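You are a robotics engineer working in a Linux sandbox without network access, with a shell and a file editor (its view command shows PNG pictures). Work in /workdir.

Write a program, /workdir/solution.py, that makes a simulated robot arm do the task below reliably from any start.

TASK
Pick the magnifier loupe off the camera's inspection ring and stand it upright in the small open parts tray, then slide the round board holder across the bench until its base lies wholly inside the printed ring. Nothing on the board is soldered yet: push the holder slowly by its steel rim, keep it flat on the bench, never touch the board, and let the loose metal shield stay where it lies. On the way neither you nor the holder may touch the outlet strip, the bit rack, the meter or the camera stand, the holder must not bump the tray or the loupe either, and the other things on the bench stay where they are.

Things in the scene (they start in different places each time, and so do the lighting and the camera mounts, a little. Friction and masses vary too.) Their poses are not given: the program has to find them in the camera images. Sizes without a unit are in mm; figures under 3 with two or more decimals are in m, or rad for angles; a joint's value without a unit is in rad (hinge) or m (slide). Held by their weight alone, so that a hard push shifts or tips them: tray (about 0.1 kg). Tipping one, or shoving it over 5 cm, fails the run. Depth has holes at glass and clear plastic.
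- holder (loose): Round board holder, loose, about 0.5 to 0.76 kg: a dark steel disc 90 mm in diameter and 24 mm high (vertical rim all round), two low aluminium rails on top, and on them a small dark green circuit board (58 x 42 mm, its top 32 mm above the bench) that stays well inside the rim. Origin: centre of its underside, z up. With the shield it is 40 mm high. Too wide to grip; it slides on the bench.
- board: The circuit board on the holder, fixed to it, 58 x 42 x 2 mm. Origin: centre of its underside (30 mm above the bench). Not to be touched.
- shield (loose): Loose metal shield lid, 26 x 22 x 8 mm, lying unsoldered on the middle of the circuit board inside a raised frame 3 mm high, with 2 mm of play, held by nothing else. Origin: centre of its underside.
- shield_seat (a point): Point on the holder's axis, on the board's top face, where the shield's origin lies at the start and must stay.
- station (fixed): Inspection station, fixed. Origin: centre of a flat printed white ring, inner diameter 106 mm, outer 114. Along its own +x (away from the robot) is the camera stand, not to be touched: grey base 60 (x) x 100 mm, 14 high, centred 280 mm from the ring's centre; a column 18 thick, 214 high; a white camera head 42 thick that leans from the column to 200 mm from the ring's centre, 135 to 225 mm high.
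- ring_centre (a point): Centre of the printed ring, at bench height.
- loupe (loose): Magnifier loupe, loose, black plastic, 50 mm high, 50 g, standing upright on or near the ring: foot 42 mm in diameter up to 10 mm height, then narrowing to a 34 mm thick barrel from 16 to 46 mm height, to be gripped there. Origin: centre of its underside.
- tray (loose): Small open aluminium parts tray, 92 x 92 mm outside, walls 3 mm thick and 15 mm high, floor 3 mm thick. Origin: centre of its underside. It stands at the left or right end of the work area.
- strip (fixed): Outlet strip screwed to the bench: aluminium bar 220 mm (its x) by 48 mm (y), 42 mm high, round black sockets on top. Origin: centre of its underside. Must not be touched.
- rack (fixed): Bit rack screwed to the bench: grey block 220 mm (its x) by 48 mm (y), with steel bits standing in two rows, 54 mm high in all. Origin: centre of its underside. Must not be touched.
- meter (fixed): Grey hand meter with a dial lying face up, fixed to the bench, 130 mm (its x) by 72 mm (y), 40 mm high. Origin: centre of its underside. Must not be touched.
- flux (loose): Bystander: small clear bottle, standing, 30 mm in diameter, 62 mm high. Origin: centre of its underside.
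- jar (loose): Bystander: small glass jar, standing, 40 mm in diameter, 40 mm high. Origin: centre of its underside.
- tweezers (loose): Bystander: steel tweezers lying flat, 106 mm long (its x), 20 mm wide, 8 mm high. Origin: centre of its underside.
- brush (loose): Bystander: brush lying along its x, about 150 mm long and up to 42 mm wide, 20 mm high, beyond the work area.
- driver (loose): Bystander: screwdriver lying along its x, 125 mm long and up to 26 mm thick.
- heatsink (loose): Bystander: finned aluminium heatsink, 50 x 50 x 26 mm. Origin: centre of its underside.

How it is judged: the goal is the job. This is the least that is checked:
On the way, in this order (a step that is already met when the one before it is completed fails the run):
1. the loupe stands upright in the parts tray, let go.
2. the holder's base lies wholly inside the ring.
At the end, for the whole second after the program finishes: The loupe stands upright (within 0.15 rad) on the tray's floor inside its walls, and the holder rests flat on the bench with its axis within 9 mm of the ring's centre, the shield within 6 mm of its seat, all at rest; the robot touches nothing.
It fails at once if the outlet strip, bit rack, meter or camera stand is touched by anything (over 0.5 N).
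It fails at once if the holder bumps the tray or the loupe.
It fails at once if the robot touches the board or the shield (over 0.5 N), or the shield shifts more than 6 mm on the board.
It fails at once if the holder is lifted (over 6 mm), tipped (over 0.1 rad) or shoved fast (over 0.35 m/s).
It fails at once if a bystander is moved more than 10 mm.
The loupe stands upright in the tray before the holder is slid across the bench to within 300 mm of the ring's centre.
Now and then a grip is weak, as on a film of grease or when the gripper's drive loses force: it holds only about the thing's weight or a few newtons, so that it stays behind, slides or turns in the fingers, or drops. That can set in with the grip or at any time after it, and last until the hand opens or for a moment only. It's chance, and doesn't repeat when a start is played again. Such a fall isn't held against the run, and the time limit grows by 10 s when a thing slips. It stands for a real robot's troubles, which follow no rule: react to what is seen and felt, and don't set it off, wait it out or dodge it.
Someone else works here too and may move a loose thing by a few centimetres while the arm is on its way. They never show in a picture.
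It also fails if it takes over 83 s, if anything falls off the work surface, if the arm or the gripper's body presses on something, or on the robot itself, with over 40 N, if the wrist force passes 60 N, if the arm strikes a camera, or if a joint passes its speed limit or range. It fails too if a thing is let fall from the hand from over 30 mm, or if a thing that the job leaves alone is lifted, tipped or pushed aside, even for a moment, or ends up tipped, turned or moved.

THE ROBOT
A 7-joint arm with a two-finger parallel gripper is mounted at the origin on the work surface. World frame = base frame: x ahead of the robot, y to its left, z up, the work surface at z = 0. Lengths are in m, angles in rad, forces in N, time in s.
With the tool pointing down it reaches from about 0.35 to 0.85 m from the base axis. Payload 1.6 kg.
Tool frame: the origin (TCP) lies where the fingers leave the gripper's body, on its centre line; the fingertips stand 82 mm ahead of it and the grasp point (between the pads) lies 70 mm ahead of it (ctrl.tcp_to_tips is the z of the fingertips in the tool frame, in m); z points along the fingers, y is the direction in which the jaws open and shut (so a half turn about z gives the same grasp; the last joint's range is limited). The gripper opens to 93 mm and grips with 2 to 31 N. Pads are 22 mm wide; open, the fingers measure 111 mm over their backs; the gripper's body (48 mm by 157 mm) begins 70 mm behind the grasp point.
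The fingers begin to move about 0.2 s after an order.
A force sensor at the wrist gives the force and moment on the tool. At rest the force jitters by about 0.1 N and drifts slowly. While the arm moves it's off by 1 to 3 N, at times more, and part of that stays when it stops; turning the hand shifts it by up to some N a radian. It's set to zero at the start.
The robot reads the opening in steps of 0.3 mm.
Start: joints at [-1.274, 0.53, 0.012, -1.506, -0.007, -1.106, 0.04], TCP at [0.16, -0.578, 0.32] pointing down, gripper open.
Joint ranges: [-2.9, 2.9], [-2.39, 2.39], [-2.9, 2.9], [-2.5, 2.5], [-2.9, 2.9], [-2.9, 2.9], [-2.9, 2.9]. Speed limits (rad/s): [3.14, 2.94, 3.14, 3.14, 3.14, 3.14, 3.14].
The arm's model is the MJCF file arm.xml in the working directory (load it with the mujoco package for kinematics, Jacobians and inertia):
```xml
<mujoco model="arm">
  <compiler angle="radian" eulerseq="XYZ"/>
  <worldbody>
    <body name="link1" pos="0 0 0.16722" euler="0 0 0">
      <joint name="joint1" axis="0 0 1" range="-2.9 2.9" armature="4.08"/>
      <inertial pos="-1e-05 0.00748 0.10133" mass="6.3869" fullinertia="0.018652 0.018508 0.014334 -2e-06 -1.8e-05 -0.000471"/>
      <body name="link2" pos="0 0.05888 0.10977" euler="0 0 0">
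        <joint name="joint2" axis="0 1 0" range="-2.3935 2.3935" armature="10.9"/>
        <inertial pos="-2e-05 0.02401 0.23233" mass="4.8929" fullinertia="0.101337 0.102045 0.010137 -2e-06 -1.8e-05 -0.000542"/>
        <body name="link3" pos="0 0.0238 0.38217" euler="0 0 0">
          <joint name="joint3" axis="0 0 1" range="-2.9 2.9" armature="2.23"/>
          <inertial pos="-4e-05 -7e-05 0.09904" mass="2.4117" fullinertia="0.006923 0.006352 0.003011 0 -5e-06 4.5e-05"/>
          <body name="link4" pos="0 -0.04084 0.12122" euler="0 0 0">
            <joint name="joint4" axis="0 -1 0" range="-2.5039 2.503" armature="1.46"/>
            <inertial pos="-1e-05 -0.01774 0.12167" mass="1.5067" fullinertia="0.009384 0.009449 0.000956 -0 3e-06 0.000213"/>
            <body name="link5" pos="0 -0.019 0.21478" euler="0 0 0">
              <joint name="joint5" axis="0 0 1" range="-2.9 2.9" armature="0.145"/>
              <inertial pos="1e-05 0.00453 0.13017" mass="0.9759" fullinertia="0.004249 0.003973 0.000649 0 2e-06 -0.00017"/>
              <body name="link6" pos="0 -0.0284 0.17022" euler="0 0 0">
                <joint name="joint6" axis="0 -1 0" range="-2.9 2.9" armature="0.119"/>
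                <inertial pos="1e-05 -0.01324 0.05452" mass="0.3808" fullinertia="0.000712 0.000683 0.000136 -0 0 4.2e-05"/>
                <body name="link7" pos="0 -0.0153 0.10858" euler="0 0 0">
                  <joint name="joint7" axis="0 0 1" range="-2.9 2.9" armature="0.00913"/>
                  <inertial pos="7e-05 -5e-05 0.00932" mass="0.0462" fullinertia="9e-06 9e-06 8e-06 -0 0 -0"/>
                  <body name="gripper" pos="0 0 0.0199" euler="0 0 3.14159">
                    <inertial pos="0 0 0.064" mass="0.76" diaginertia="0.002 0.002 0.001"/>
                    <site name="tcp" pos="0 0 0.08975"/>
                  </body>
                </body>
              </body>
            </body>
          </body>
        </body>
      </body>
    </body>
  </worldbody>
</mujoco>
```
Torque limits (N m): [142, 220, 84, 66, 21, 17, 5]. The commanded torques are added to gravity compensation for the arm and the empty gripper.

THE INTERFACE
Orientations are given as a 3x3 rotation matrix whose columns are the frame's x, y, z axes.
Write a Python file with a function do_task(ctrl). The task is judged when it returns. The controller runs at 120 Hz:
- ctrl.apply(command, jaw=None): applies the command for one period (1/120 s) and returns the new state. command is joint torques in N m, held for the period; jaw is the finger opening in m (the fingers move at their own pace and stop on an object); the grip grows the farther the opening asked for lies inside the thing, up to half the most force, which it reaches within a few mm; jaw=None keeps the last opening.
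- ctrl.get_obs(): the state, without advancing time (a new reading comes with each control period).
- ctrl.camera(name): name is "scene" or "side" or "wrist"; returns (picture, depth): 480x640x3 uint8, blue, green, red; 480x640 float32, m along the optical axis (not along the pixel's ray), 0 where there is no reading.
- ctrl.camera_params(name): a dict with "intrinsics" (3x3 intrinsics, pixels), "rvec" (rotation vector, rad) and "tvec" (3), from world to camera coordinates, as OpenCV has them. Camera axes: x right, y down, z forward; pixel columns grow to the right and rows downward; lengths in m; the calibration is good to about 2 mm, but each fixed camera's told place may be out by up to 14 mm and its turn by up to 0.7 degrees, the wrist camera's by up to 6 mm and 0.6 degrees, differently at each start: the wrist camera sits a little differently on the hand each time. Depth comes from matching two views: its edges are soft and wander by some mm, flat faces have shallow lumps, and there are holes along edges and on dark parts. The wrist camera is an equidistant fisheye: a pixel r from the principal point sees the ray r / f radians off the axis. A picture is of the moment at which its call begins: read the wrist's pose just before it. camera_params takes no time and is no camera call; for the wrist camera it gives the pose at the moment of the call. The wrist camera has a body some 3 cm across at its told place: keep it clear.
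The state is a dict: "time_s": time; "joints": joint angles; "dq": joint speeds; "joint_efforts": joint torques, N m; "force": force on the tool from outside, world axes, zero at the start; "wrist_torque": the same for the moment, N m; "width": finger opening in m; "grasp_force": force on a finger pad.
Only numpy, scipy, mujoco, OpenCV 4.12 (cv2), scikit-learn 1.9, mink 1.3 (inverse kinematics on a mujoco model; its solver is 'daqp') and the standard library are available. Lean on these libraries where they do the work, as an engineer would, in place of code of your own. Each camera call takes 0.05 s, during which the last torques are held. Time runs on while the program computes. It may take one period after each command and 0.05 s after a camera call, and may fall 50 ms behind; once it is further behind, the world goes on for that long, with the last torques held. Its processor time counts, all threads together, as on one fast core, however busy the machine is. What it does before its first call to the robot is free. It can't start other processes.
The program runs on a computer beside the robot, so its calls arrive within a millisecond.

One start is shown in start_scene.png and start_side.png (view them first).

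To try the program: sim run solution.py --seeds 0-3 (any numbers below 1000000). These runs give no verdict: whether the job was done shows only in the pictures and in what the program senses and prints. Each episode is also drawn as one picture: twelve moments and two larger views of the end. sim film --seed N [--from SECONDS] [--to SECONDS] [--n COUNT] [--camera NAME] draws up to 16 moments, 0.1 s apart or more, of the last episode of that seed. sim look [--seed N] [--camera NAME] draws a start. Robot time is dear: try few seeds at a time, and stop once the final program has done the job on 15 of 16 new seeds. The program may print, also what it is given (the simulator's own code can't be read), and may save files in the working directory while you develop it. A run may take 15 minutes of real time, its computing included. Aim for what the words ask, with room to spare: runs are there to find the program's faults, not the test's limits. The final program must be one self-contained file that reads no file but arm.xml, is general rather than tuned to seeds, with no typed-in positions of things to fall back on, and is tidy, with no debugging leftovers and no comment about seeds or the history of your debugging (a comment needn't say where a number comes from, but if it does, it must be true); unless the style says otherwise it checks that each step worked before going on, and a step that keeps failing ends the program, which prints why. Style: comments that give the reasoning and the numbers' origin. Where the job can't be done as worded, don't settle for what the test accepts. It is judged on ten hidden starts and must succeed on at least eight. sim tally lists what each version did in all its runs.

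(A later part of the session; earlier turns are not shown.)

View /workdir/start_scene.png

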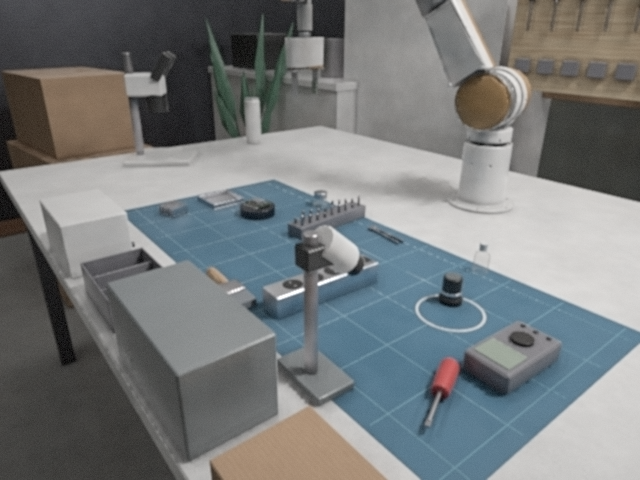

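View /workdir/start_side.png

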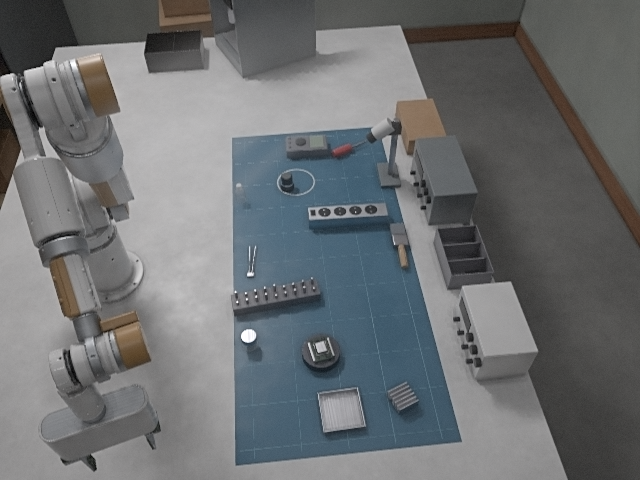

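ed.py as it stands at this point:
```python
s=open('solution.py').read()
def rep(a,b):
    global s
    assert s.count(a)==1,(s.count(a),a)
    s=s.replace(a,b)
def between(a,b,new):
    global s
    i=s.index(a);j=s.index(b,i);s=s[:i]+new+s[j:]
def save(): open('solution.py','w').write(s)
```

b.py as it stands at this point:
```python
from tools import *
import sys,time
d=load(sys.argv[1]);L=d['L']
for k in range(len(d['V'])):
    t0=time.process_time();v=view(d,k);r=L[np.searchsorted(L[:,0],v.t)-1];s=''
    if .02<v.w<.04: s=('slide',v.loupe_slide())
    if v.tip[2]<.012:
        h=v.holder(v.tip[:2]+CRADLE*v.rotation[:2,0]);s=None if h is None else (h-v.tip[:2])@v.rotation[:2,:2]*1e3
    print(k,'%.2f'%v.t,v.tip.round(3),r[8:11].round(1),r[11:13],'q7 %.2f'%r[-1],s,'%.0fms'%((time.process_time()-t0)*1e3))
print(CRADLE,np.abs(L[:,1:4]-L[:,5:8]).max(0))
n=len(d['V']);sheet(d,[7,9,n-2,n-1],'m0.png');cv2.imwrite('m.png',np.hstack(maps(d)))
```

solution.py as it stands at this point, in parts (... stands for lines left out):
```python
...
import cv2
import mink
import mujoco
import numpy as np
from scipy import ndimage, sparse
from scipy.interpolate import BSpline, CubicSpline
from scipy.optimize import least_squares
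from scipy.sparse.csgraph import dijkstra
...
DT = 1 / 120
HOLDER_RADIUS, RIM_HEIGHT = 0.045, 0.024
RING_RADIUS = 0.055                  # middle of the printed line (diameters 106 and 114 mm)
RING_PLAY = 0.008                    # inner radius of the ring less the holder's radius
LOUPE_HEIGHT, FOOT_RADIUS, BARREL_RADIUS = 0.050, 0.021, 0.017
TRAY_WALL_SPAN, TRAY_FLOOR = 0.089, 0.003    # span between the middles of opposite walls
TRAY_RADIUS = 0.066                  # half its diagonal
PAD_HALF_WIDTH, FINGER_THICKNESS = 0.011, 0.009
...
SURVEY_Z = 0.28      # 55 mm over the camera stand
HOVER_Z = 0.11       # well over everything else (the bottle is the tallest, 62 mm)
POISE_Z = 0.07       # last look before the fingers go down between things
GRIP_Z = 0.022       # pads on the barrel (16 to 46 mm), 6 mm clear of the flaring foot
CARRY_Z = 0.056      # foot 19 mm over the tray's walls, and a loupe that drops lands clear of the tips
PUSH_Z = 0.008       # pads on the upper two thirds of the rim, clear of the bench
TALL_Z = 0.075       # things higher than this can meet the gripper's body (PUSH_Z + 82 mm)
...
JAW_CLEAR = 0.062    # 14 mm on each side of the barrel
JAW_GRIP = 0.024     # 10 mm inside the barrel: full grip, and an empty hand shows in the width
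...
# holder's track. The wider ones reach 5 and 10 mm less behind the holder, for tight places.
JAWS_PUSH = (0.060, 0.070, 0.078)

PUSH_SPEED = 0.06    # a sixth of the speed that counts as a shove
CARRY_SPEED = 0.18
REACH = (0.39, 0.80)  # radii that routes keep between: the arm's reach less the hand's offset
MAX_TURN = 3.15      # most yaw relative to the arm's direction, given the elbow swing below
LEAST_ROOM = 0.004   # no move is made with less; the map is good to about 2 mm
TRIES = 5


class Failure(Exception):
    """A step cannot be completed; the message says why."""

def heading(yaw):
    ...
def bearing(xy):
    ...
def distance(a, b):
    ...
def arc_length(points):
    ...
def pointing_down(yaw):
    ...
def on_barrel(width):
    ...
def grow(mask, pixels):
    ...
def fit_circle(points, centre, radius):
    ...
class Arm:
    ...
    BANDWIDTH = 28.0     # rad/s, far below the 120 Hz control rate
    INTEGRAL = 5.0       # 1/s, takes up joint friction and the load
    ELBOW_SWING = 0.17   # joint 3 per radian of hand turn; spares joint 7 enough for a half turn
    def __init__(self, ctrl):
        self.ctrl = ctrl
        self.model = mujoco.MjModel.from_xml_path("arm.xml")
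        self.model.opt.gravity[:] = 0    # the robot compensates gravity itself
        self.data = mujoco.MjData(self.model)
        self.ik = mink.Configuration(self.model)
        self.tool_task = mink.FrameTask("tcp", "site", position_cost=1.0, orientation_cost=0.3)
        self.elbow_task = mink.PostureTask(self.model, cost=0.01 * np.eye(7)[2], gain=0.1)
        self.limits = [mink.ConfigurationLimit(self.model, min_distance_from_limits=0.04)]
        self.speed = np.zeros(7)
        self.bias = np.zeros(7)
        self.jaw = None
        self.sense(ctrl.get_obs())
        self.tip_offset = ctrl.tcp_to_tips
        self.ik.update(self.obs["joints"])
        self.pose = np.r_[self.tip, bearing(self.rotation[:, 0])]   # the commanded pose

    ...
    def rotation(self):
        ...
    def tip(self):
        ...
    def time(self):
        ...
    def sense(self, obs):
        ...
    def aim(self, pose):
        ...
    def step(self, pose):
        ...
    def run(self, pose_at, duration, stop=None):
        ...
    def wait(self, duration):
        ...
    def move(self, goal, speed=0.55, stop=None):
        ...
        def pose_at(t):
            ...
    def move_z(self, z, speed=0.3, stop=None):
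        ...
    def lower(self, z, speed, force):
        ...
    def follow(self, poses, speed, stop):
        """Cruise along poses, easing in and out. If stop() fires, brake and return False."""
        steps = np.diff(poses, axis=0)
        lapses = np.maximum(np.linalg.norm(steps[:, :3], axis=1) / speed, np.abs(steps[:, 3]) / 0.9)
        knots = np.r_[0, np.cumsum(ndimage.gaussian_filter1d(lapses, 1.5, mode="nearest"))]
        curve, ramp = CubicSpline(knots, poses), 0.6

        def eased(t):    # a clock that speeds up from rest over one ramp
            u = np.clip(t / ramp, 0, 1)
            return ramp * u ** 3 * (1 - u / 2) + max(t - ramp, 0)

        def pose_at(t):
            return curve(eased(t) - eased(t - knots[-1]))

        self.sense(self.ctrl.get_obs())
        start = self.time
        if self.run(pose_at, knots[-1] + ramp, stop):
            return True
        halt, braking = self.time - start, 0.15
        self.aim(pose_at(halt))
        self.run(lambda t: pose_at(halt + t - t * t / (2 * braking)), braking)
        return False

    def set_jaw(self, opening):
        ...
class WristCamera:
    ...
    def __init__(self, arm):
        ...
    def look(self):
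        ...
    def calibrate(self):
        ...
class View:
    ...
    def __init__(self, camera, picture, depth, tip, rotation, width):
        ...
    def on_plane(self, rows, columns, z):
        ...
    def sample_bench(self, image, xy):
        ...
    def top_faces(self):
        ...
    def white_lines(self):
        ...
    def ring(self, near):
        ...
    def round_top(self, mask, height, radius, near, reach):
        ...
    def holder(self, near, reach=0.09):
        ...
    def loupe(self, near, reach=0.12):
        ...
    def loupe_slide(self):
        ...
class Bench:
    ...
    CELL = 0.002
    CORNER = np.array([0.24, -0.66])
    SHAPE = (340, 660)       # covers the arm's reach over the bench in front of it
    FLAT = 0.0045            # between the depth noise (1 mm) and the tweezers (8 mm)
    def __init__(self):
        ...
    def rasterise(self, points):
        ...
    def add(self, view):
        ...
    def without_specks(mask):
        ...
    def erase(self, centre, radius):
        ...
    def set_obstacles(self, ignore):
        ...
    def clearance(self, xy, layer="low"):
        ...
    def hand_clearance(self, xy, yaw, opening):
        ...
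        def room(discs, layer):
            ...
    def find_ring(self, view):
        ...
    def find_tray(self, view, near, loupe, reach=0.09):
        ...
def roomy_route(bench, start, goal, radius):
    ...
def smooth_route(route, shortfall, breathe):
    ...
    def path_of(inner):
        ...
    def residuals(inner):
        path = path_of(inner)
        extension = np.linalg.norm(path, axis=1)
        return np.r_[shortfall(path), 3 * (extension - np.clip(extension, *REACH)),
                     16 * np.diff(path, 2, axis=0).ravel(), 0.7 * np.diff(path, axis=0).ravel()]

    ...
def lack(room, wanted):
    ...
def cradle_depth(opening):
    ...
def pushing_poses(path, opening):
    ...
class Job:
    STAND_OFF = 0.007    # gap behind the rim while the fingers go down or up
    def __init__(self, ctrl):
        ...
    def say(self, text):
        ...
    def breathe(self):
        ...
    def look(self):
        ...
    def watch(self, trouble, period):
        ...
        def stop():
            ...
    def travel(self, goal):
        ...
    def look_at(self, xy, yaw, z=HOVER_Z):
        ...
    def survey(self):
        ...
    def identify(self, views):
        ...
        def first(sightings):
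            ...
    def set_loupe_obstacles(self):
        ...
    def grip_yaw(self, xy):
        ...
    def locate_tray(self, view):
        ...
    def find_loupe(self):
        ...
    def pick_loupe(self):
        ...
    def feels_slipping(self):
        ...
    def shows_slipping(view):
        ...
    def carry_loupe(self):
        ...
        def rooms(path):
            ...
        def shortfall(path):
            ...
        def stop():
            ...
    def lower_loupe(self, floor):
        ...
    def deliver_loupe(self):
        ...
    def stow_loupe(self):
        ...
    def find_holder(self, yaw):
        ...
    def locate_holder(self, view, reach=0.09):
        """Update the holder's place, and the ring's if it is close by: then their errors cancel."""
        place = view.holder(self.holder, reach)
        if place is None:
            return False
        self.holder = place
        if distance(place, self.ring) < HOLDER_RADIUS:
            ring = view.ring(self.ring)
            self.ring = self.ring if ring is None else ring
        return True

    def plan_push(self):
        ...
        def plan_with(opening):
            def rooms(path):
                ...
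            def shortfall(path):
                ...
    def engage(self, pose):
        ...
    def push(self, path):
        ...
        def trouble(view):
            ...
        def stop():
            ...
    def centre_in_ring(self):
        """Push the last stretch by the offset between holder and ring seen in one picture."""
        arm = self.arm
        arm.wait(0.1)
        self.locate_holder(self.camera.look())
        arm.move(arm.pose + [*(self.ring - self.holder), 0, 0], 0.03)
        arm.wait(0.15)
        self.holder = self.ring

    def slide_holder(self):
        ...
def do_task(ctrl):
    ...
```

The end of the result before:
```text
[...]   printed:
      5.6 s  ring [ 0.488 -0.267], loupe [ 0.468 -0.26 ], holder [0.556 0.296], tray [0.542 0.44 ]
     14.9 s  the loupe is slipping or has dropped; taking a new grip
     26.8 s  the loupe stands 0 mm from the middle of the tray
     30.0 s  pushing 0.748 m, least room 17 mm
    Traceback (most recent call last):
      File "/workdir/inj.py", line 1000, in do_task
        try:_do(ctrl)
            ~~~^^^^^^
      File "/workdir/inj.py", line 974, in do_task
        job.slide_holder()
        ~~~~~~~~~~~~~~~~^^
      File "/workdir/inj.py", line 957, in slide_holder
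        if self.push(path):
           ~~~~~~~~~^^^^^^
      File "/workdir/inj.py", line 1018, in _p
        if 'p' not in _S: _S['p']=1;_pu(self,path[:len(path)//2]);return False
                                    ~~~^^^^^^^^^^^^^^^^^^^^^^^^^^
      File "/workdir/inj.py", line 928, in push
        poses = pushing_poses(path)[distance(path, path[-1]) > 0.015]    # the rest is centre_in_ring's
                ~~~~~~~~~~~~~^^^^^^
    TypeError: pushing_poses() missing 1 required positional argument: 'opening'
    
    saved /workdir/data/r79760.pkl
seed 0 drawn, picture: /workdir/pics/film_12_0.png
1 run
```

```bash
cd /workdir; sed -i 's/poses = pushing_poses(path)\[distance(path, path\[-1\]) > 0.015\]    # the rest is centre_in_ring.s/poses = pushing_poses(path, arm.jaw)[distance(path, path[-1]) > 0.015]    # see centre_in_ring/' solution.py; sed -n '/^JAWS_PUSH=(0.078/,$p' inj.py > injtail.py; cat solution.py devtail.py injtail.py > inj.py; sim run inj.py --seeds 0-0; python b.py 79760 | tail -48
```

View /workdir/m.png

```text
seed 0: ran (63.86 s, 0.53 s of it while the program computed)
  peaks (forces smoothed over 0.04 s; joint_speed as a share of its limit): {'wrist_N': 2.97, 'joint_speed': 0.59}
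  printed:
      5.6 s  ring [ 0.488 -0.267], loupe [ 0.468 -0.26 ], holder [0.556 0.296], tray [0.542 0.44 ]
     14.9 s  the loupe is slipping or has dropped; taking a new grip
     26.9 s  the loupe stands 0 mm from the middle of the tray
     30.2 s  pushing 0.750 m, least room 16 mm
     41.4 s  pushing 0.400 m, least room 15 mm
     55.0 s  pushing 0.006 m, least room 29 mm
     62.3 s  the holder stands 2.4 mm from the ring's centre
     62.3 s  done
    saved /workdir/data/r79760.pkl
seed 0 drawn, picture: /workdir/pics/film_13_0.png
1 run
0 0.20 [ 0.159 -0.578  0.238] [-0.1  0.  -0.1] [0.0933 0.    ] q7 0.04  8ms
1 0.30 [ 0.16  -0.578  0.238] [-0.  -0.4 -0.1] [0.0933 0.    ] q7 0.04  5ms
2 1.85 [ 0.52 -0.39  0.28] [-0.6 -0.  -0.5] [0.0039 0.    ] q7 -0.57  3ms
3 2.95 [ 0.52 -0.13  0.28] [-0.6 -0.2 -0.2] [0.0039 0.    ] q7 -0.18  2ms
4 4.05 [0.52 0.13 0.28] [-0.8 -0.1 -0.1] [0.0039 0.    ] q7 0.28  4ms
5 5.15 [0.52 0.39 0.28] [-1.  -0.4 -0.5] [0.0039 0.    ] q7 0.63  3ms
6 7.92 [ 0.618 -0.267  0.28 ] [-0.5  0.3 -0.2] [0.0039 0.    ] q7 -0.35  4ms
7 9.80 [ 0.424 -0.236  0.11 ] [-0.6 -0.3  0.1] [0.0621 0.    ] q7 0.04  3ms
8 10.45 [ 0.452 -0.25   0.07 ] [-0.5  0.2  0.2] [0.0621 0.    ] q7 0.04  3ms
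9 12.66 [ 0.465 -0.257  0.056] [-0.4  0.2 -0.5] [ 0.0335 15.5   ] q7 0.04 ('slide', np.float32(0.0015119705)) 7ms
10 13.22 [ 0.474 -0.251  0.056] [-0.7 -0.7 -0.4] [ 0.0335 15.5002] q7 0.04 ('slide', np.float32(0.0014887899)) 7ms
11 13.52 [ 0.511 -0.226  0.056] [-1.1  0.7 -0.7] [ 0.0335 15.5001] q7 0.04 ('slide', np.float32(0.0015302487)) 7ms
12 13.82 [ 0.554 -0.193  0.056] [-1.6 -0.7 -0. ] [ 0.0335 15.5   ] q7 0.05 ('slide', np.float32(0.0014371183)) 8ms
13 14.12 [ 0.594 -0.155  0.056] [-0.1 -0.1 -0.1] [ 0.0335 15.5   ] q7 0.05 ('slide', np.float32(0.0015371237)) 9ms
14 14.43 [ 0.614 -0.106  0.056] [ 0.3 -0.2 -0.8] [ 0.0335 15.4998] q7 0.05 ('slide', np.float32(0.0015466213)) 8ms
15 14.73 [ 0.598 -0.054  0.056] [-0.4 -1.   0.3] [0.0351 0.    ] q7 0.03 ('slide', np.float32(0.016083881)) 9ms
16 14.93 [ 0.585 -0.035  0.056] [-1.1  0.2 -0.4] [0.0359 0.    ] q7 0.02 ('slide', None) 8ms
17 16.48 [ 0.535 -0.032  0.11 ] [-1.  -0.3  0. ] [0.0621 0.    ] q7 0.04  4ms
18 17.18 [ 0.588 -0.043  0.07 ] [-0.8  0.2  0.4] [0.0621 0.    ] q7 0.04  3ms
19 19.38 [ 0.603 -0.044  0.056] [-1.1 -0.3 -0.9] [ 0.0333 15.4998] q7 0.03 ('slide', np.float32(0.0015386622)) 9ms
20 19.89 [ 0.594 -0.037  0.056] [-1.  -0.8 -1. ] [ 0.0333 15.4999] q7 0.03 ('slide', np.float32(0.0015033484)) 9ms
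21 20.19 [ 0.561 -0.007  0.056] [-0.6 -0.8 -0.3] [ 0.0333 15.4999] q7 0.03 ('slide', np.float32(0.0014323071)) 10ms
22 20.49 [0.523 0.03  0.056] [-1.  -0.7 -0.3] [ 0.0333 15.4996] q7 0.03 ('slide', np.float32(0.0014836211)) 9ms
23 20.80 [0.488 0.073 0.056] [-1.4 -0.8 -0.5] [ 0.0333 15.5002] q7 0.06 ('slide', np.float32(0.0014454313)) 10ms
24 21.10 [0.462 0.12  0.056] [-0.  -0.3 -0.8] [ 0.0333 15.4999] q7 0.09 ('slide', np.float32(0.0014158264)) 8ms
25 21.41 [0.445 0.173 0.056] [-0.5  0.6 -1. ] [ 0.0333 15.4998] q7 0.13 ('slide', np.float32(0.001427494)) 10ms
26 21.71 [0.438 0.227 0.056] [-1.4 -0.8 -0.4] [ 0.0333 15.5   ] q7 0.15 ('slide', np.float32(0.0014350154)) 10ms
27 22.02 [0.441 0.282 0.056] [-0.7  0.1 -0.1] [ 0.0333 15.5   ] q7 0.16 ('slide', np.float32(0.0014076233)) 12ms
28 22.32 [0.457 0.333 0.056] [-0.6 -0.1 -0.3] [ 0.0333 15.5   ] q7 0.16 ('slide', np.float32(0.0014661513)) 9ms
29 23.48 [0.542 0.44  0.056] [-0.9 -0.4 -0.6] [ 0.0333 15.5001] q7 0.03 ('slide', np.float32(0.0014850739)) 10ms
30 23.58 [0.542 0.44  0.056] [-0.8 -0.3 -0.5] [ 0.0333 15.5002] q7 0.03 ('slide', np.float32(0.0015711766)) 8ms
31 26.82 [0.503 0.408 0.11 ] [-0.8 -0.5 -0.1] [0.0621 0.    ] q7 0.03  4ms
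32 29.88 [0.589 0.334 0.11 ] [ 0.3  0.1 -0.2] [0.0621 0.    ] q7 2.54  5ms
33 31.44 [0.582 0.328 0.05 ] [ 0.3 -0.3 -0.6] [0.0781 0.    ] q7 2.51  4ms
Traceback (most recent call last):
  File "/workdir/b.py", line 8, in <module>
    h=v.holder(v.tip[:2]+CRADLE*v.rotation[:2,0]);s=None if h is None else (h-v.tip[:2])@v.rotation[:2,:2]*1e3
                         ^^^^^^
NameError: name 'CRADLE' is not defined
```

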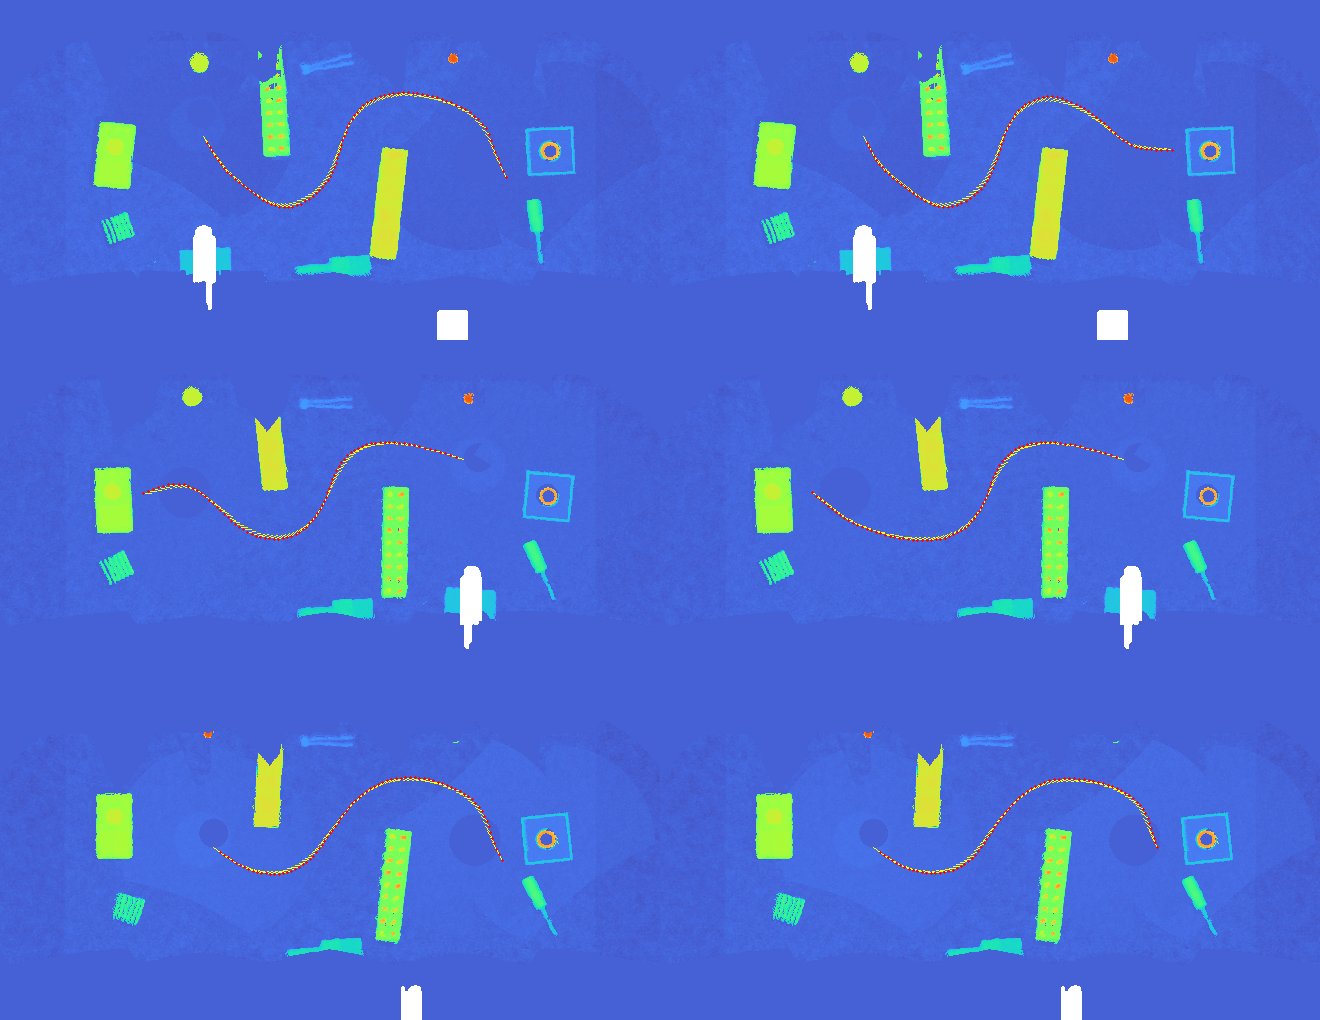

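```bash
cd /workdir; sed -i 's/+CRADLE\*/+cradle_depth(v.w)*/; s/print(CRADLE,/print(/; s/\[7,9,n-2,n-1\]/[6,16,n-2,n-1]/' b.py; python b.py 79760 | tail -42
```

View /workdir/m0.png

```text
34 33.54 [0.573 0.318 0.008] [ 0.8  0.5 -0.2] [0.0781 0.4363] q7 2.45 [33.6972 -0.3977] 13ms
35 33.94 [0.556 0.301 0.008] [ 1.2  0.1 -0.2] [0.0781 0.4359] q7 2.40 [33.7679 -0.3507] 10ms
36 34.34 [0.54  0.284 0.008] [ 1.2  0.7 -0.8] [0.0781 0.4496] q7 2.34 [33.7297 -0.4121] 11ms
37 34.74 [0.523 0.267 0.008] [1.3 0.6 0.2] [0.0781 0.4725] q7 2.25 [33.6888 -0.4169] 10ms
38 35.14 [0.507 0.249 0.008] [ 1.5 -0.   0.3] [0.0781 0.4823] q7 2.15 [33.7282 -0.3791] 10ms
39 35.54 [0.491 0.231 0.008] [0.7 0.2 0.7] [0.0781 0.4864] q7 2.03 [33.6926 -0.3602] 10ms
40 35.94 [0.476 0.212 0.008] [0.3 1.  0.5] [0.0781 0.4993] q7 1.87 [33.6508 -0.3383] 10ms
41 36.34 [0.463 0.192 0.008] [ 0.2  0.6 -0.1] [0.0781 0.4813] q7 1.70 [33.7124 -0.3679] 10ms
42 36.74 [0.452 0.171 0.008] [-0.   1.3 -0.7] [0.0781 0.4744] q7 1.50 [33.6549 -0.3922] 11ms
43 37.14 [0.444 0.148 0.008] [-0.2  0.5 -0.3] [0.0781 0.4599] q7 1.29 [33.642  -0.3439] 11ms
44 37.54 [0.44  0.124 0.008] [-0.4  0.6 -1. ] [0.0781 0.4907] q7 1.06 [33.638 -0.381] 11ms
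45 37.94 [0.441 0.1   0.008] [-1.1  1.   0.2] [0.0781 0.5178] q7 0.84 [33.6818 -0.3236] 11ms
46 38.34 [0.448 0.078 0.008] [-0.5  1.2  0.8] [0.0781 0.5689] q7 0.66 [33.579  -0.4017] 13ms
47 38.74 [0.463 0.059 0.008] [-0.9  1.4 -0.4] [0.0781 0.5518] q7 0.55 [33.6462 -0.3475] 11ms
48 39.14 [0.48  0.043 0.008] [-1.7  1.  -0.5] [0.0781 0.5927] q7 0.47 [33.5887 -0.3836] 11ms
49 39.54 [0.499 0.032 0.008] [-1.3  0.8 -0.4] [0.0781 0.5559] q7 0.45 [33.5787 -0.3559] 13ms
50 41.13 [0.487 0.037 0.11 ] [-0.5  0.2  0.1] [0.0781 0.    ] q7 0.52  3ms
51 42.40 [0.495 0.033 0.05 ] [-0.7  0.2 -0.4] [0.0781 0.    ] q7 0.47  4ms
52 44.50 [0.508 0.028 0.008] [-1.3  0.7  0.1] [0.0781 0.4512] q7 0.44 [33.6141 -0.3833] 12ms
53 44.90 [0.53  0.019 0.008] [-0.4  0.6 -0.1] [0.0781 0.4176] q7 0.49 [33.6488 -0.3348] 12ms
54 45.30 [0.552 0.012 0.008] [-1.9  1.6 -0.3] [0.0781 0.4302] q7 0.59 [33.6413 -0.3383] 12ms
55 45.70 [0.575 0.003 0.008] [-1.6  0.9  0.1] [0.0781 0.4596] q7 0.73 [33.6552 -0.4004] 12ms
56 46.10 [ 0.596 -0.008  0.008] [-1.1  0.5  0.1] [0.0781 0.4636] q7 0.89 [33.6164 -0.3073] 11ms
57 46.50 [ 0.615 -0.022  0.008] [-0.2  2.5 -0.6] [0.0781 0.4612] q7 1.06 [33.6215 -0.3137] 11ms
58 46.90 [ 0.631 -0.04   0.008] [-0.2  1.9  0.6] [0.0781 0.457 ] q7 1.25 [33.6341 -0.3248] 12ms
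59 47.30 [ 0.643 -0.061  0.008] [0.2 0.9 0.2] [0.0781 0.5001] q7 1.43 [33.7229 -0.3276] 12ms
60 47.70 [ 0.648 -0.084  0.008] [0.4 1.3 0.8] [0.0781 0.5461] q7 1.59 [33.6324 -0.2767] 11ms
61 48.10 [ 0.647 -0.108  0.008] [ 0.5  0.8 -0.1] [0.0781 0.5645] q7 1.70 [33.6291 -0.2611] 13ms
62 48.50 [ 0.64  -0.131  0.008] [0.8 1.1 0.9] [0.0781 0.5764] q7 1.78 [33.6737 -0.3312] 11ms
63 48.90 [ 0.628 -0.152  0.008] [1.1 0.4 0.2] [0.0781 0.6389] q7 1.83 [33.6813 -0.3504] 12ms
64 49.30 [ 0.614 -0.172  0.008] [1.3 0.7 0.9] [0.0781 0.6459] q7 1.86 [33.6316 -0.3398] 11ms
65 49.70 [ 0.598 -0.19   0.008] [0.9 0.2 0.8] [0.0781 0.63  ] q7 1.89 [33.5883 -0.3348] 13ms
66 50.10 [ 0.581 -0.206  0.008] [ 2.1  1.  -0.1] [0.0781 0.6573] q7 1.89 [33.5779 -0.3533] 13ms
67 50.50 [ 0.562 -0.221  0.008] [ 0.6  0.3 -0.3] [0.0781 0.6495] q7 1.89 [33.6728 -0.3205] 13ms
68 50.90 [ 0.543 -0.234  0.008] [ 0.3  0.5 -0.6] [0.0781 0.621 ] q7 1.86 [33.6183 -0.337 ] 13ms
69 51.30 [ 0.536 -0.238  0.008] [1.  0.2 0.5] [0.0781 0.6655] q7 1.84 [33.6228 -0.3309] 14ms
70 51.46 [ 0.536 -0.238  0.008] [ 1.   0.2 -0.2] [0.0781 0.6323] q7 1.84 [33.6605 -0.3682] 13ms
71 54.88 [ 0.53  -0.241  0.11 ] [ 0.1 -0.1  0. ] [0.0781 0.    ] q7 1.94  6ms
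72 58.58 [ 0.447 -0.29   0.05 ] [-0.6 -0.1 -0.5] [0.0781 0.    ] q7 -0.89  5ms
73 60.38 [ 0.453 -0.287  0.008] [-0.8 -0.2 -0.1] [0.0781 0.    ] q7 -0.82 [35.386 -0.688] 14ms
74 62.17 [ 0.444 -0.291  0.11 ] [-0.4 -0.2  0.3] [0.0781 0.    ] q7 -0.93  5ms
[0.0011 0.0012 0.0005]
```

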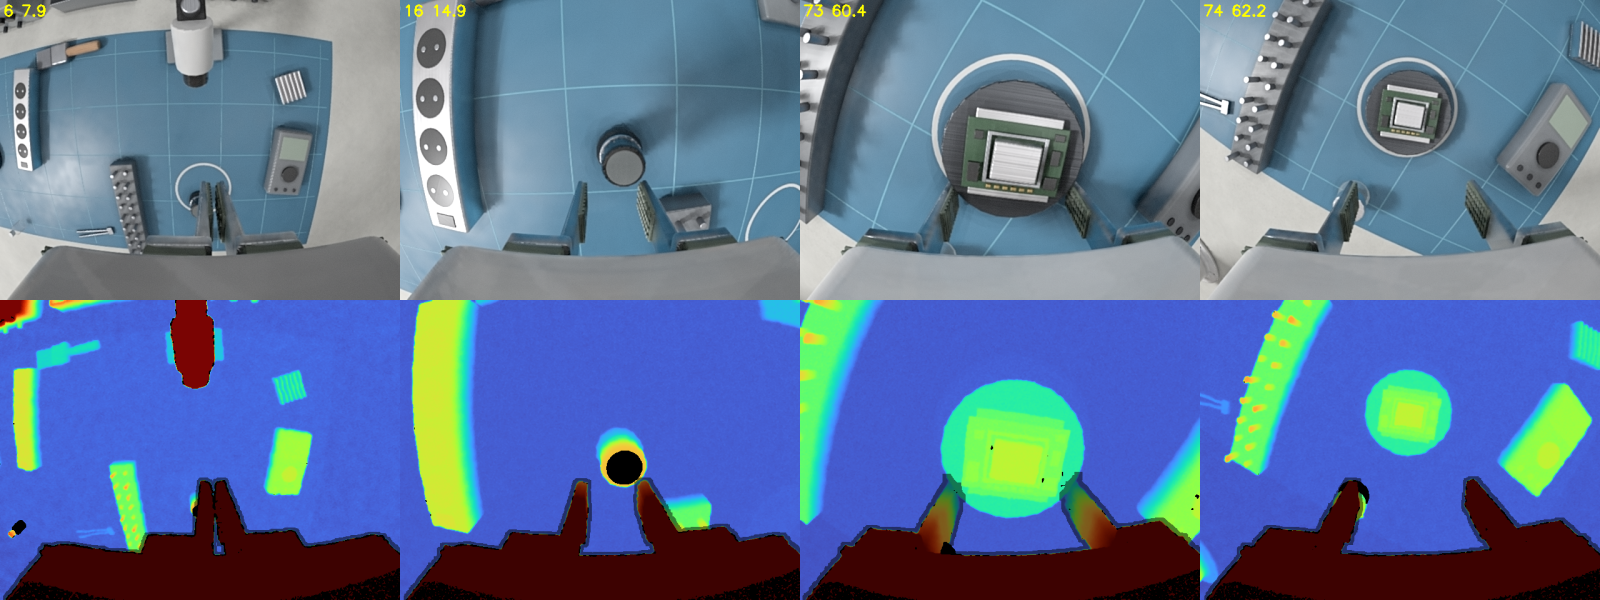

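```bash
cd /workdir; python - <<'E'
from ed import *
rep('"""Push the last stretch by the offset between holder and ring seen in one picture."""','"""Measure the ring again from close up and push the last stretch onto its centre."""')
rep("arm.move(arm.pose + [*(self.ring - self.holder), 0, 0], 0.03)","hand = self.ring - cradle_depth(arm.jaw) * heading(arm.pose[3])\n        arm.move([*hand, *arm.pose[2:]], 0.03)")
rep("if it is close by: then their errors cancel.","if it is close enough to show too.")
rep('''        knots = np.r_[0, np.cumsum(ndimage.gaussian_filter1d(lapses, 1.5, mode="nearest"))]''','''        knots = np.r_[0, np.cumsum(ndimage.gaussian_filter1d(np.maximum(lapses, DT), 1.5, mode="nearest"))]''')
rep('''        self.sense(ctrl.get_obs())
        self.tip_offset''','''        self.obs = None
        self.sense(ctrl.get_obs())
        self.tip_offset''')
rep("LEAST_ROOM = 0.004   # no move is made with less; the map is good to about 2 mm","LEAST_ROOM = 0.004   # two cells of the map; no route is taken with less")
rep('''        return np.r_[shortfall(path), 3 *''','''        # Room, reach, bending, length. The weights give bends of about 0.1 m radius.
        return np.r_[shortfall(path), 3 *''')
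save()
E
sed -n '/^class Job/,$p' solution.py; sim run solution.py --seeds 100-107
```

```text
class Job:
    STAND_OFF = 0.007    # gap behind the rim while the fingers go down or up

    def __init__(self, ctrl):
        self.bench = Bench()
        self.arm = Arm(ctrl)
        self.camera = WristCamera(self.arm)
        self.ring = self.loupe = self.tray = self.holder = None    # last seen places

    def say(self, text):
        print(f"{self.arm.time:5.1f} s  {text}")

    def breathe(self):
        self.arm.wait(3 * DT)

    def look(self):
        """Take a picture at rest and put it into the map."""
        self.arm.wait(0.1)
        view = self.camera.look()
        self.breathe()
        self.bench.add(view)
        self.breathe()
        return view

    def watch(self, trouble, period):
        """A stop condition that checks a new picture for trouble once a period."""
        due = self.arm.time + period

        def stop():
            nonlocal due
            if self.arm.time < due:
                return False
            due = self.arm.time + period
            found = trouble(self.camera.look())
            self.arm.sense(self.arm.ctrl.get_obs())
            return found
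        return stop

    def travel(self, goal):
        """Move the empty hand to a pose over the low things, going over the stand if need be."""
        arm = self.arm
        if arm.pose[2] < POISE_Z:
            arm.move_z(HOVER_Z)
        line = np.linspace(arm.pose, goal, 40)
        _, room = self.bench.hand_clearance(line[:, :2], line[:, 3], JAW_CLEAR)
        if room[-1] < LEAST_ROOM and goal[2] < SURVEY_Z:
            raise Failure("the camera stand is too close to where the hand must go")
        if room.min() < np.clip(min(room[0], room[-1]), LEAST_ROOM, 0.03):
            arm.move_z(SURVEY_Z, 0.55)
            arm.move([*goal[:2], SURVEY_Z, goal[3]])
        arm.move(goal)

    def look_at(self, xy, yaw, z=HOVER_Z):
        """Look from nearly straight above a place, with the fingers out of the way."""
        self.travel([*(xy - 0.05 * heading(yaw)), z, yaw])
        return self.look()

    def survey(self):
        """Map the bench from four overlapping views and find the four things of the job."""
        self.arm.wait(0.2)
        self.camera.calibrate()
        self.arm.jaw = 0.004     # nearly shut, the fingers hide the least
        # Each view maps 0.32 m to either side. If a thing is missed, sweep back on another line.
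        stops = np.linspace(-0.39, 0.39, 4)
        for x, sweep in ((0.52, stops), (0.48, -stops)):
            views = []
            for y in sweep:
                self.arm.move([x, y, SURVEY_Z, 0.0])
                views.append(self.look())
            missing = self.identify(views)
            if missing is None:
                self.say(f"ring {self.ring.round(3)}, loupe {self.loupe.round(3)}, "
                         f"holder {self.holder.round(3)}, tray {self.tray.round(3)}")
                # The stand's head lies beyond these views. It begins 200 mm behind the ring, and
                # the camera is 72 mm ahead of the fingertips: map it from straight above.
                self.arm.move([self.ring[0] + 0.13, self.ring[1], SURVEY_Z, 0.0])
                self.look()
                return
        raise Failure(f"the survey did not find the {missing}")

    def identify(self, views):
        """Set the things' places from the survey. Returns the name of one not found, else None."""
        def first(sightings):
            for place in sightings:
                self.breathe()
                if place is not None:
                    return place
            return None

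        matches = []
        for view in views:
            matches.append(self.bench.find_ring(view))
            self.breathe()
        _, ring = max(matches, key=lambda match: match[0])
        nearest = sorted(views, key=lambda view: distance(view.origin[:2], ring))
        outermost = sorted(views, key=lambda view: -abs(view.origin[1]))   # the tray is at an end
        self.ring = first(view.ring(ring) for view in nearest)
        if self.ring is None:
            return "ring"
        self.loupe = first(view.loupe(ring) for view in nearest)
        if self.loupe is None:
            return "loupe"
        self.holder = first(view.holder(view.origin[:2], 0.25) for view in views)
        if self.holder is None:
            return "holder"
        self.tray = first(self.bench.find_tray(view, view.tip[:2], self.loupe, 0.16) for view in outermost)
        return "tray" if self.tray is None else None

    # ---- step 1: the loupe

    def set_loupe_obstacles(self):
        self.bench.set_obstacles([(self.loupe, FOOT_RADIUS + 0.008), (self.tray, TRAY_RADIUS + 0.005)])

    def grip_yaw(self, xy):
        """The yaw nearest the arm's own direction that leaves the open hand room at this place."""
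        turns = np.linspace(-1.6, 1.6, 33)
        yaws = bearing(xy) + turns
        fingers, body = self.bench.hand_clearance(np.tile(xy, (len(yaws), 1)), yaws, JAW_CLEAR)
        return yaws[np.argmin(lack(fingers, 0.02) + lack(body, 0.06) + 0.005 * np.abs(turns))]

    def locate_tray(self, view):
        """Update the tray's place from a picture; False if it does not show there."""
        place = self.bench.find_tray(view, self.tray, self.loupe)
        if place is not None:
            self.tray = place
        return place is not None

    def find_loupe(self):
        """Look where the loupe was last seen, then from higher up. Returns the view that shows it."""
        self.set_loupe_obstacles()
        yaw = self.grip_yaw(self.loupe)
        self.bench.erase(self.loupe, FOOT_RADIUS + 0.005)
        for z, reach in ((HOVER_Z, 0.12), (SURVEY_Z, 0.3)):
            view = self.look_at(self.loupe, yaw, z)
            place = view.loupe(self.loupe, reach)
            if place is not None:
                self.loupe = place
                return view
        raise Failure("the loupe is not standing near where it was last seen; it may have fallen over")

    def pick_loupe(self):
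        """Grip the barrel and lift. Returns False, with the hand empty, if that did not work."""
        arm = self.arm
        self.set_loupe_obstacles()
        yaw = self.grip_yaw(self.loupe)
        self.travel([*(self.loupe - 0.015 * heading(yaw)), POISE_Z, yaw])
        place = self.look().loupe(self.loupe)
        if place is None or distance(place, self.loupe) > 0.008:
            self.say("the loupe has moved")
            return False
        arm.move([*self.loupe, LOUPE_HEIGHT + 0.012, yaw])
        if not arm.lower(GRIP_Z, 0.09, force=6):
            self.say("the fingers met something on the way down to the loupe")
            return False
        arm.set_jaw(JAW_GRIP)
        if not on_barrel(arm.obs["width"]):
            self.say("the fingers missed the loupe's barrel")
            arm.set_jaw(JAW_CLEAR)
            return False
        self.bench.erase(self.loupe, FOOT_RADIUS + 0.008)
        arm.move_z(CARRY_Z, 0.12)
        return True

    def feels_slipping(self):
        """A sound grip presses with 15 N; under half of that, the drive is giving way."""
        return not on_barrel(self.arm.obs["width"]) or self.arm.obs["grasp_force"] < 7

    @staticmethod
    def shows_slipping(view):
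        slide = view.loupe_slide()
        return slide is None or slide > 0.008    # leaves 11 mm over the tray's walls

    def carry_loupe(self):
        """Carry it low and only over bare bench, so that a fall harms nothing. False if it slips."""
        arm, bench = self.arm, self.bench
        self.loupe = arm.pose[:2]
        self.set_loupe_obstacles()
        yaws = arm.pose[3], self.grip_yaw(self.tray)

        def rooms(path):
            _, body = bench.hand_clearance(path, np.linspace(*yaws, len(path)), 2 * BARREL_RADIUS)
            return bench.clearance(path) - 0.03, body     # loupe and fingers fit in a 30 mm radius

        def shortfall(path):
            load, body = rooms(path)
            return np.r_[lack(load, 0.03), lack(body, 0.05)]

        path = smooth_route(roomy_route(bench, self.loupe, self.tray, 0.03), shortfall, self.breathe)
        if min(room.min() for room in rooms(path)) < LEAST_ROOM:
            self.lower_loupe(0.0)
            arm.set_jaw(JAW_CLEAR)
            raise Failure("there is no free way from the loupe to the tray")
        poses = np.c_[path, np.full(len(path), CARRY_Z), np.linspace(*yaws, len(path))]
        seen_slipping = self.watch(self.shows_slipping, 0.3)

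        def stop():
            # The tray's wall is no place to set it down: from there on, stop only if it is gone.
            if distance(arm.pose[:2], self.tray) < TRAY_RADIUS + FOOT_RADIUS:
                return not on_barrel(arm.obs["width"])
            return self.feels_slipping() or seen_slipping()

        arrived = arm.follow(poses, CARRY_SPEED, stop)
        self.loupe = arm.pose[:2]
        return arrived

    def lower_loupe(self, floor):
        """Lower the loupe, if still held, until it touches. False if that is well above the floor."""
        arm = self.arm
        slide = self.camera.look().loupe_slide()
        if slide is None:
            return True
        touch = floor + GRIP_Z + slide
        if not arm.lower(min(touch + 0.004, arm.pose[2]), 0.06, force=4):
            return False
        arm.wait(0.1)    # lets the force reading settle for the gentle last stretch
        arm.lower(touch - 0.004, 0.02, force=2)
        return True

    def deliver_loupe(self):
        """Put the held loupe on the tray's floor, following the tray if moved. False if it slips."""
        for _ in range(TRIES):
            if self.feels_slipping() or self.shows_slipping(self.camera.look()) or not self.carry_loupe():
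                return False
            self.arm.wait(0.1)
            if not self.locate_tray(self.camera.look()):
                continue
            if distance(self.loupe, self.tray) > 0.008:    # the foot has 22 mm of play in the tray
                self.say("the tray has moved")
                self.bench.erase(self.loupe, TRAY_RADIUS + 0.005)
            elif self.lower_loupe(TRAY_FLOOR):
                return True
            else:
                self.say("the loupe touched something above the tray's floor")
                self.arm.move_z(CARRY_Z, 0.12)
        raise Failure("the tray could not be found under the loupe")

    def stow_loupe(self):
        self.arm.jaw = JAW_CLEAR
        self.locate_tray(self.find_loupe())
        for _ in range(TRIES):
            if self.pick_loupe():
                if not self.deliver_loupe():
                    self.say("the loupe is slipping or has dropped; taking a new grip")
                    self.lower_loupe(0.0)
                self.arm.set_jaw(JAW_CLEAR)
            if self.locate_tray(self.find_loupe()) and distance(self.loupe, self.tray) < 0.018:
                self.say(f"the loupe stands {1000 * distance(self.loupe, self.tray):.0f} mm "
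                         "from the middle of the tray")
                return
        raise Failure("the loupe could not be stood in the tray")

    # ---- step 2: the holder

    def find_holder(self, yaw):
        self.bench.erase(self.holder, HOLDER_RADIUS + 0.005)
        for z, reach in ((HOVER_Z, 0.09), (SURVEY_Z, 0.25)):
            view = self.look_at(self.holder, yaw, z)
            if self.locate_holder(view, reach):
                return
        raise Failure("the holder is nowhere near where it was last seen")

    def locate_holder(self, view, reach=0.09):
        """Update the holder's place, and the ring's if it is close enough to show too."""
        place = view.holder(self.holder, reach)
        if place is None:
            return False
        self.holder = place
        if distance(place, self.ring) < HOLDER_RADIUS:
            ring = view.ring(self.ring)
            self.ring = self.ring if ring is None else ring
        return True

    def plan_push(self):
        """The least room on the way to the ring, the jaw opening and the holder's path."""
        bench = self.bench
        bench.set_obstacles([(self.holder, HOLDER_RADIUS + 0.006)])
        self.breathe()
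        route = roomy_route(bench, self.holder, self.ring, HOLDER_RADIUS)

        def plan_with(opening):
            def rooms(path):
                poses = pushing_poses(path, opening)
                poses[0, :2] -= self.STAND_OFF * heading(poses[0, 3])
                fingers, body = bench.hand_clearance(poses[:, :2], poses[:, 3], opening)
                return bench.clearance(path) - HOLDER_RADIUS, fingers, body

            def shortfall(path):
                holder, fingers, body = rooms(path)
                return np.r_[lack(holder, 0.036), lack(fingers, 0.024), lack(body, 0.03)]

            path = smooth_route(route, shortfall, self.breathe)
            return min(room.min() for room in rooms(path)), opening, path

        plans = []
        for opening in JAWS_PUSH:
            plans.append(plan_with(opening))
            if plans[-1][0] > 2 * LEAST_ROOM:
                break
        return max(plans, key=lambda plan: plan[0])

    def engage(self, pose):
        """Put the fingers down behind the rim and close the gap. False if the holder has moved."""
        arm, planned = self.arm, self.holder
        self.travel([*(pose[:2] - self.STAND_OFF * heading(pose[3])), POISE_Z, pose[3]])
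        arm.move_z(0.05)     # 10 mm over the shield, for a last look as late as can be
        if not self.locate_holder(self.camera.look()) or distance(self.holder, planned) > 0.003:
            self.say("the holder has moved")
            return False
        if not arm.lower(PUSH_Z, 0.08, force=6):
            self.say("the fingers met something on the way down to the rim")
            return False
        arm.move(pose, 0.02)
        return True

    def push(self, path):
        """Push along the path, watching the holder, the way ahead and the force. False on trouble."""
        arm = self.arm
        rest = arm.obs["force"].copy()
        misses = 0

        def trouble(view):
            nonlocal misses
            cradle = view.tip[:2] + cradle_depth(arm.jaw) * view.rotation[:2, 0]
            place = view.holder(cradle)
            misses = misses + 1 if place is None else 0
            if misses > 2 or (place is not None and distance(place, cradle) > 0.008):
                self.say("the holder has left the fingers")
                return True
            things = view.points[::4, ::4][(view.scene & (view.z > 0.006) & (view.z < TALL_Z))[::4, ::4], :2]
            things = things[distance(things, cradle) > HOLDER_RADIUS + 0.02]
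            ahead = path[distance(path, cradle).argmin():][:8]
            if np.sum(distance(things[:, None], ahead).min(axis=1) < HOLDER_RADIUS + 0.003) > 4:
                self.say("something lies in the holder's way")
                return True
            return False

        seen_trouble = self.watch(trouble, 0.4)

        def stop():
            # Sliding 0.76 kg takes 7.5 N at a friction coefficient of 1; the sensor may add 3 N.
            if np.linalg.norm(arm.obs["force"] - rest) > 12:
                self.say("the holder is stuck")
                return True
            return seen_trouble()

        poses = pushing_poses(path, arm.jaw)[distance(path, path[-1]) > 0.015]    # see centre_in_ring
        done = len(poses) < 2 or arm.follow(poses, PUSH_SPEED, stop)
        self.holder = arm.pose[:2] + cradle_depth(arm.jaw) * heading(arm.pose[3])
        return done

    def centre_in_ring(self):
        """Measure the ring again from close up and push the last stretch onto its centre."""
        arm = self.arm
        arm.wait(0.1)
        self.locate_holder(self.camera.look())
        hand = self.ring - cradle_depth(arm.jaw) * heading(arm.pose[3])
        arm.move([*hand, *arm.pose[2:]], 0.03)
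        arm.wait(0.15)
        self.holder = self.ring

    def slide_holder(self):
        arm = self.arm
        # The hand turns toward the push while it travels to the holder.
        self.bench.set_obstacles([(self.holder, HOLDER_RADIUS + 0.006)])
        rough = roomy_route(self.bench, self.holder, self.ring, HOLDER_RADIUS)
        rough = ndimage.gaussian_filter1d(rough, 6, axis=0, mode="nearest")
        self.find_holder(pushing_poses(rough, JAWS_PUSH[0])[0, 3])
        for _ in range(TRIES):
            room, opening, path = self.plan_push()
            if room < LEAST_ROOM:
                raise Failure(f"no safe way for the holder (least room {1000 * room:.0f} mm)")
            self.say(f"pushing {arc_length(path)[-1]:.3f} m, least room {1000 * room:.0f} mm")
            arm.set_jaw(opening)
            if self.engage(pushing_poses(path, opening)[0]):
                self.bench.erase(self.holder, HOLDER_RADIUS + 0.006)
                if self.push(path):
                    self.centre_in_ring()
                # Back off before rising, so that the pads cannot drag the rim up.
                arm.move(arm.pose - [*(self.STAND_OFF * heading(arm.pose[3])), 0, 0], 0.04)
            self.find_holder(arm.pose[3])
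            miss = distance(self.holder, self.ring)
            if miss < RING_PLAY / 2:
                self.say(f"the holder stands {1000 * miss:.1f} mm from the ring's centre")
                return
        raise Failure("the holder could not be centred in the ring")


def do_task(ctrl):
    job = Job(ctrl)
    try:
        job.survey()
        job.stow_loupe()
        job.slide_holder()
        job.say("done")
    except Failure as failure:
        job.say(f"stopped: {failure}")
    job.arm.wait(0.2)
seed 100: ran (41.11 s, 0.28 s of it while the program computed)
  peaks (forces smoothed over 0.04 s; joint_speed as a share of its limit): {'wrist_N': 2.26, 'joint_speed': 0.55}
  printed:
      5.6 s  ring [0.544 0.271], loupe [0.541 0.26 ], holder [ 0.537 -0.291], tray [ 0.558 -0.43 ]
     19.7 s  the loupe stands 0 mm from the middle of the tray
     21.6 s  pushing 0.684 m, least room 24 mm
     39.6 s  the holder stands 0.5 mm from the ring's centre
     39.6 s  done
seed 101: ran (40.9 s, 0.32 s of it while the program computed)
  peaks (forces smoothed over 0.04 s; joint_speed as a share of its limit): {'wrist_N': 3.17, 'joint_speed': 0.52}
  printed:
      5.6 s  ring [0.503 0.298], loupe [0.497 0.273], holder [ 0.489 -0.258], tray [ 0.556 -0.438]
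     19.6 s  the loupe stands 0 mm from the middle of the tray
     21.1 s  pushing 0.692 m, least room 32 mm
     39.4 s  the holder stands 0.7 mm from the ring's centre
     39.4 s  done
seed 102: ran (41.63 s, 0.33 s of it while the program computed)
  peaks (forces smoothed over 0.04 s; joint_speed as a share of its limit): {'wrist_N': 2.95, 'joint_speed': 0.51}; upsets: ['tray was moved 26 mm at 14.5 s']
  printed:
      5.5 s  ring [0.504 0.257], loupe [0.484 0.26 ], holder [ 0.527 -0.256], tray [ 0.546 -0.434]
     16.4 s  the tray has moved
     20.7 s  the loupe stands 3 mm from the middle of the tray
     22.4 s  pushing 0.660 m, least room 30 mm
     40.1 s  the holder stands 0.6 mm from the ring's centre
     40.1 s  done
seed 103: ran (41.03 s, 0.28 s of it while the program computed)
  peaks (forces smoothed over 0.04 s; joint_speed as a share of its limit): {'wrist_N': 3.93, 'joint_speed': 0.6}; upsets: ['tray was moved 18 mm at 9.6 s']
  printed:
      5.6 s  ring [ 0.558 -0.291], loupe [ 0.532 -0.271], holder [0.52  0.277], tray [ 0.53  -0.434]
     18.0 s  the loupe stands 0 mm from the middle of the tray
     21.0 s  pushing 0.701 m, least room 32 mm
     39.5 s  the holder stands 0.4 mm from the ring's centre
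     39.5 s  done
seed 104: ran (44.28 s, 0.17 s of it while the program computed)
  peaks (forces smoothed over 0.04 s; joint_speed as a share of its limit): {'wrist_N': 3.84, 'joint_speed': 0.54}
  printed:
      5.5 s  ring [ 0.548 -0.297], loupe [ 0.535 -0.286], holder [0.548 0.253], tray [0.546 0.432]
     21.5 s  the loupe stands 0 mm from the middle of the tray
     24.8 s  pushing 0.669 m, least room 32 mm
     42.8 s  the holder stands 0.2 mm from the ring's centre
     42.8 s  done
seed 105: ran (38.88 s, 0.27 s of it while the program computed)
  peaks (forces smoothed over 0.04 s; joint_speed as a share of its limit): {'wrist_N': 2.43, 'joint_speed': 0.45}; upsets: ['tray was moved 29 mm at 7.8 s']
  printed:
      5.5 s  ring [0.508 0.283], loupe [0.516 0.303], holder [ 0.506 -0.292], tray [0.536 0.438]
     16.1 s  the loupe stands 5 mm from the middle of the tray
     19.2 s  pushing 0.698 m, least room 32 mm
     37.4 s  the holder stands 1.0 mm from the ring's centre
     37.4 s  done
seed 106: ran (39.3 s, 0.23 s of it while the program computed)
  peaks (forces smoothed over 0.04 s; joint_speed as a share of its limit): {'wrist_N': 3.66, 'joint_speed': 0.47}
  printed:
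      5.5 s  ring [0.489 0.288], loupe [0.477 0.284], holder [ 0.499 -0.294], tray [0.53  0.438]
     16.1 s  the loupe stands 2 mm from the middle of the tray
     19.1 s  pushing 0.722 m, least room 32 mm
     37.8 s  the holder stands 0.3 mm from the ring's centre
     37.8 s  done
seed 107: ran (40.93 s, 0.27 s of it while the program computed)
  peaks (forces smoothed over 0.04 s; joint_speed as a share of its limit): {'wrist_N': 2.3, 'joint_speed': 0.65}
  printed:
      5.6 s  ring [ 0.493 -0.267], loupe [ 0.52  -0.267], holder [0.547 0.263], tray [ 0.548 -0.438]
     17.9 s  the loupe stands 0 mm from the middle of the tray
     20.8 s  pushing 0.701 m, least room 26 mm
     39.4 s  the holder stands 0.5 mm from the ring's centre
     39.4 s  done
seed 100 drawn, picture: /workdir/pics/film_21_100.png
seed 101 drawn, picture: /workdir/pics/film_21_101.png
seed 102 drawn, picture: /workdir/pics/film_21_102.png
seed 103 drawn, picture: /workdir/pics/film_21_103.png
seed 104 drawn, picture: /workdir/pics/film_21_104.png
seed 105 drawn, picture: /workdir/pics/film_21_105.png
seed 106 drawn, picture: /workdir/pics/film_21_106.png
seed 107 drawn, picture: /workdir/pics/film_21_107.png
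8 run
```

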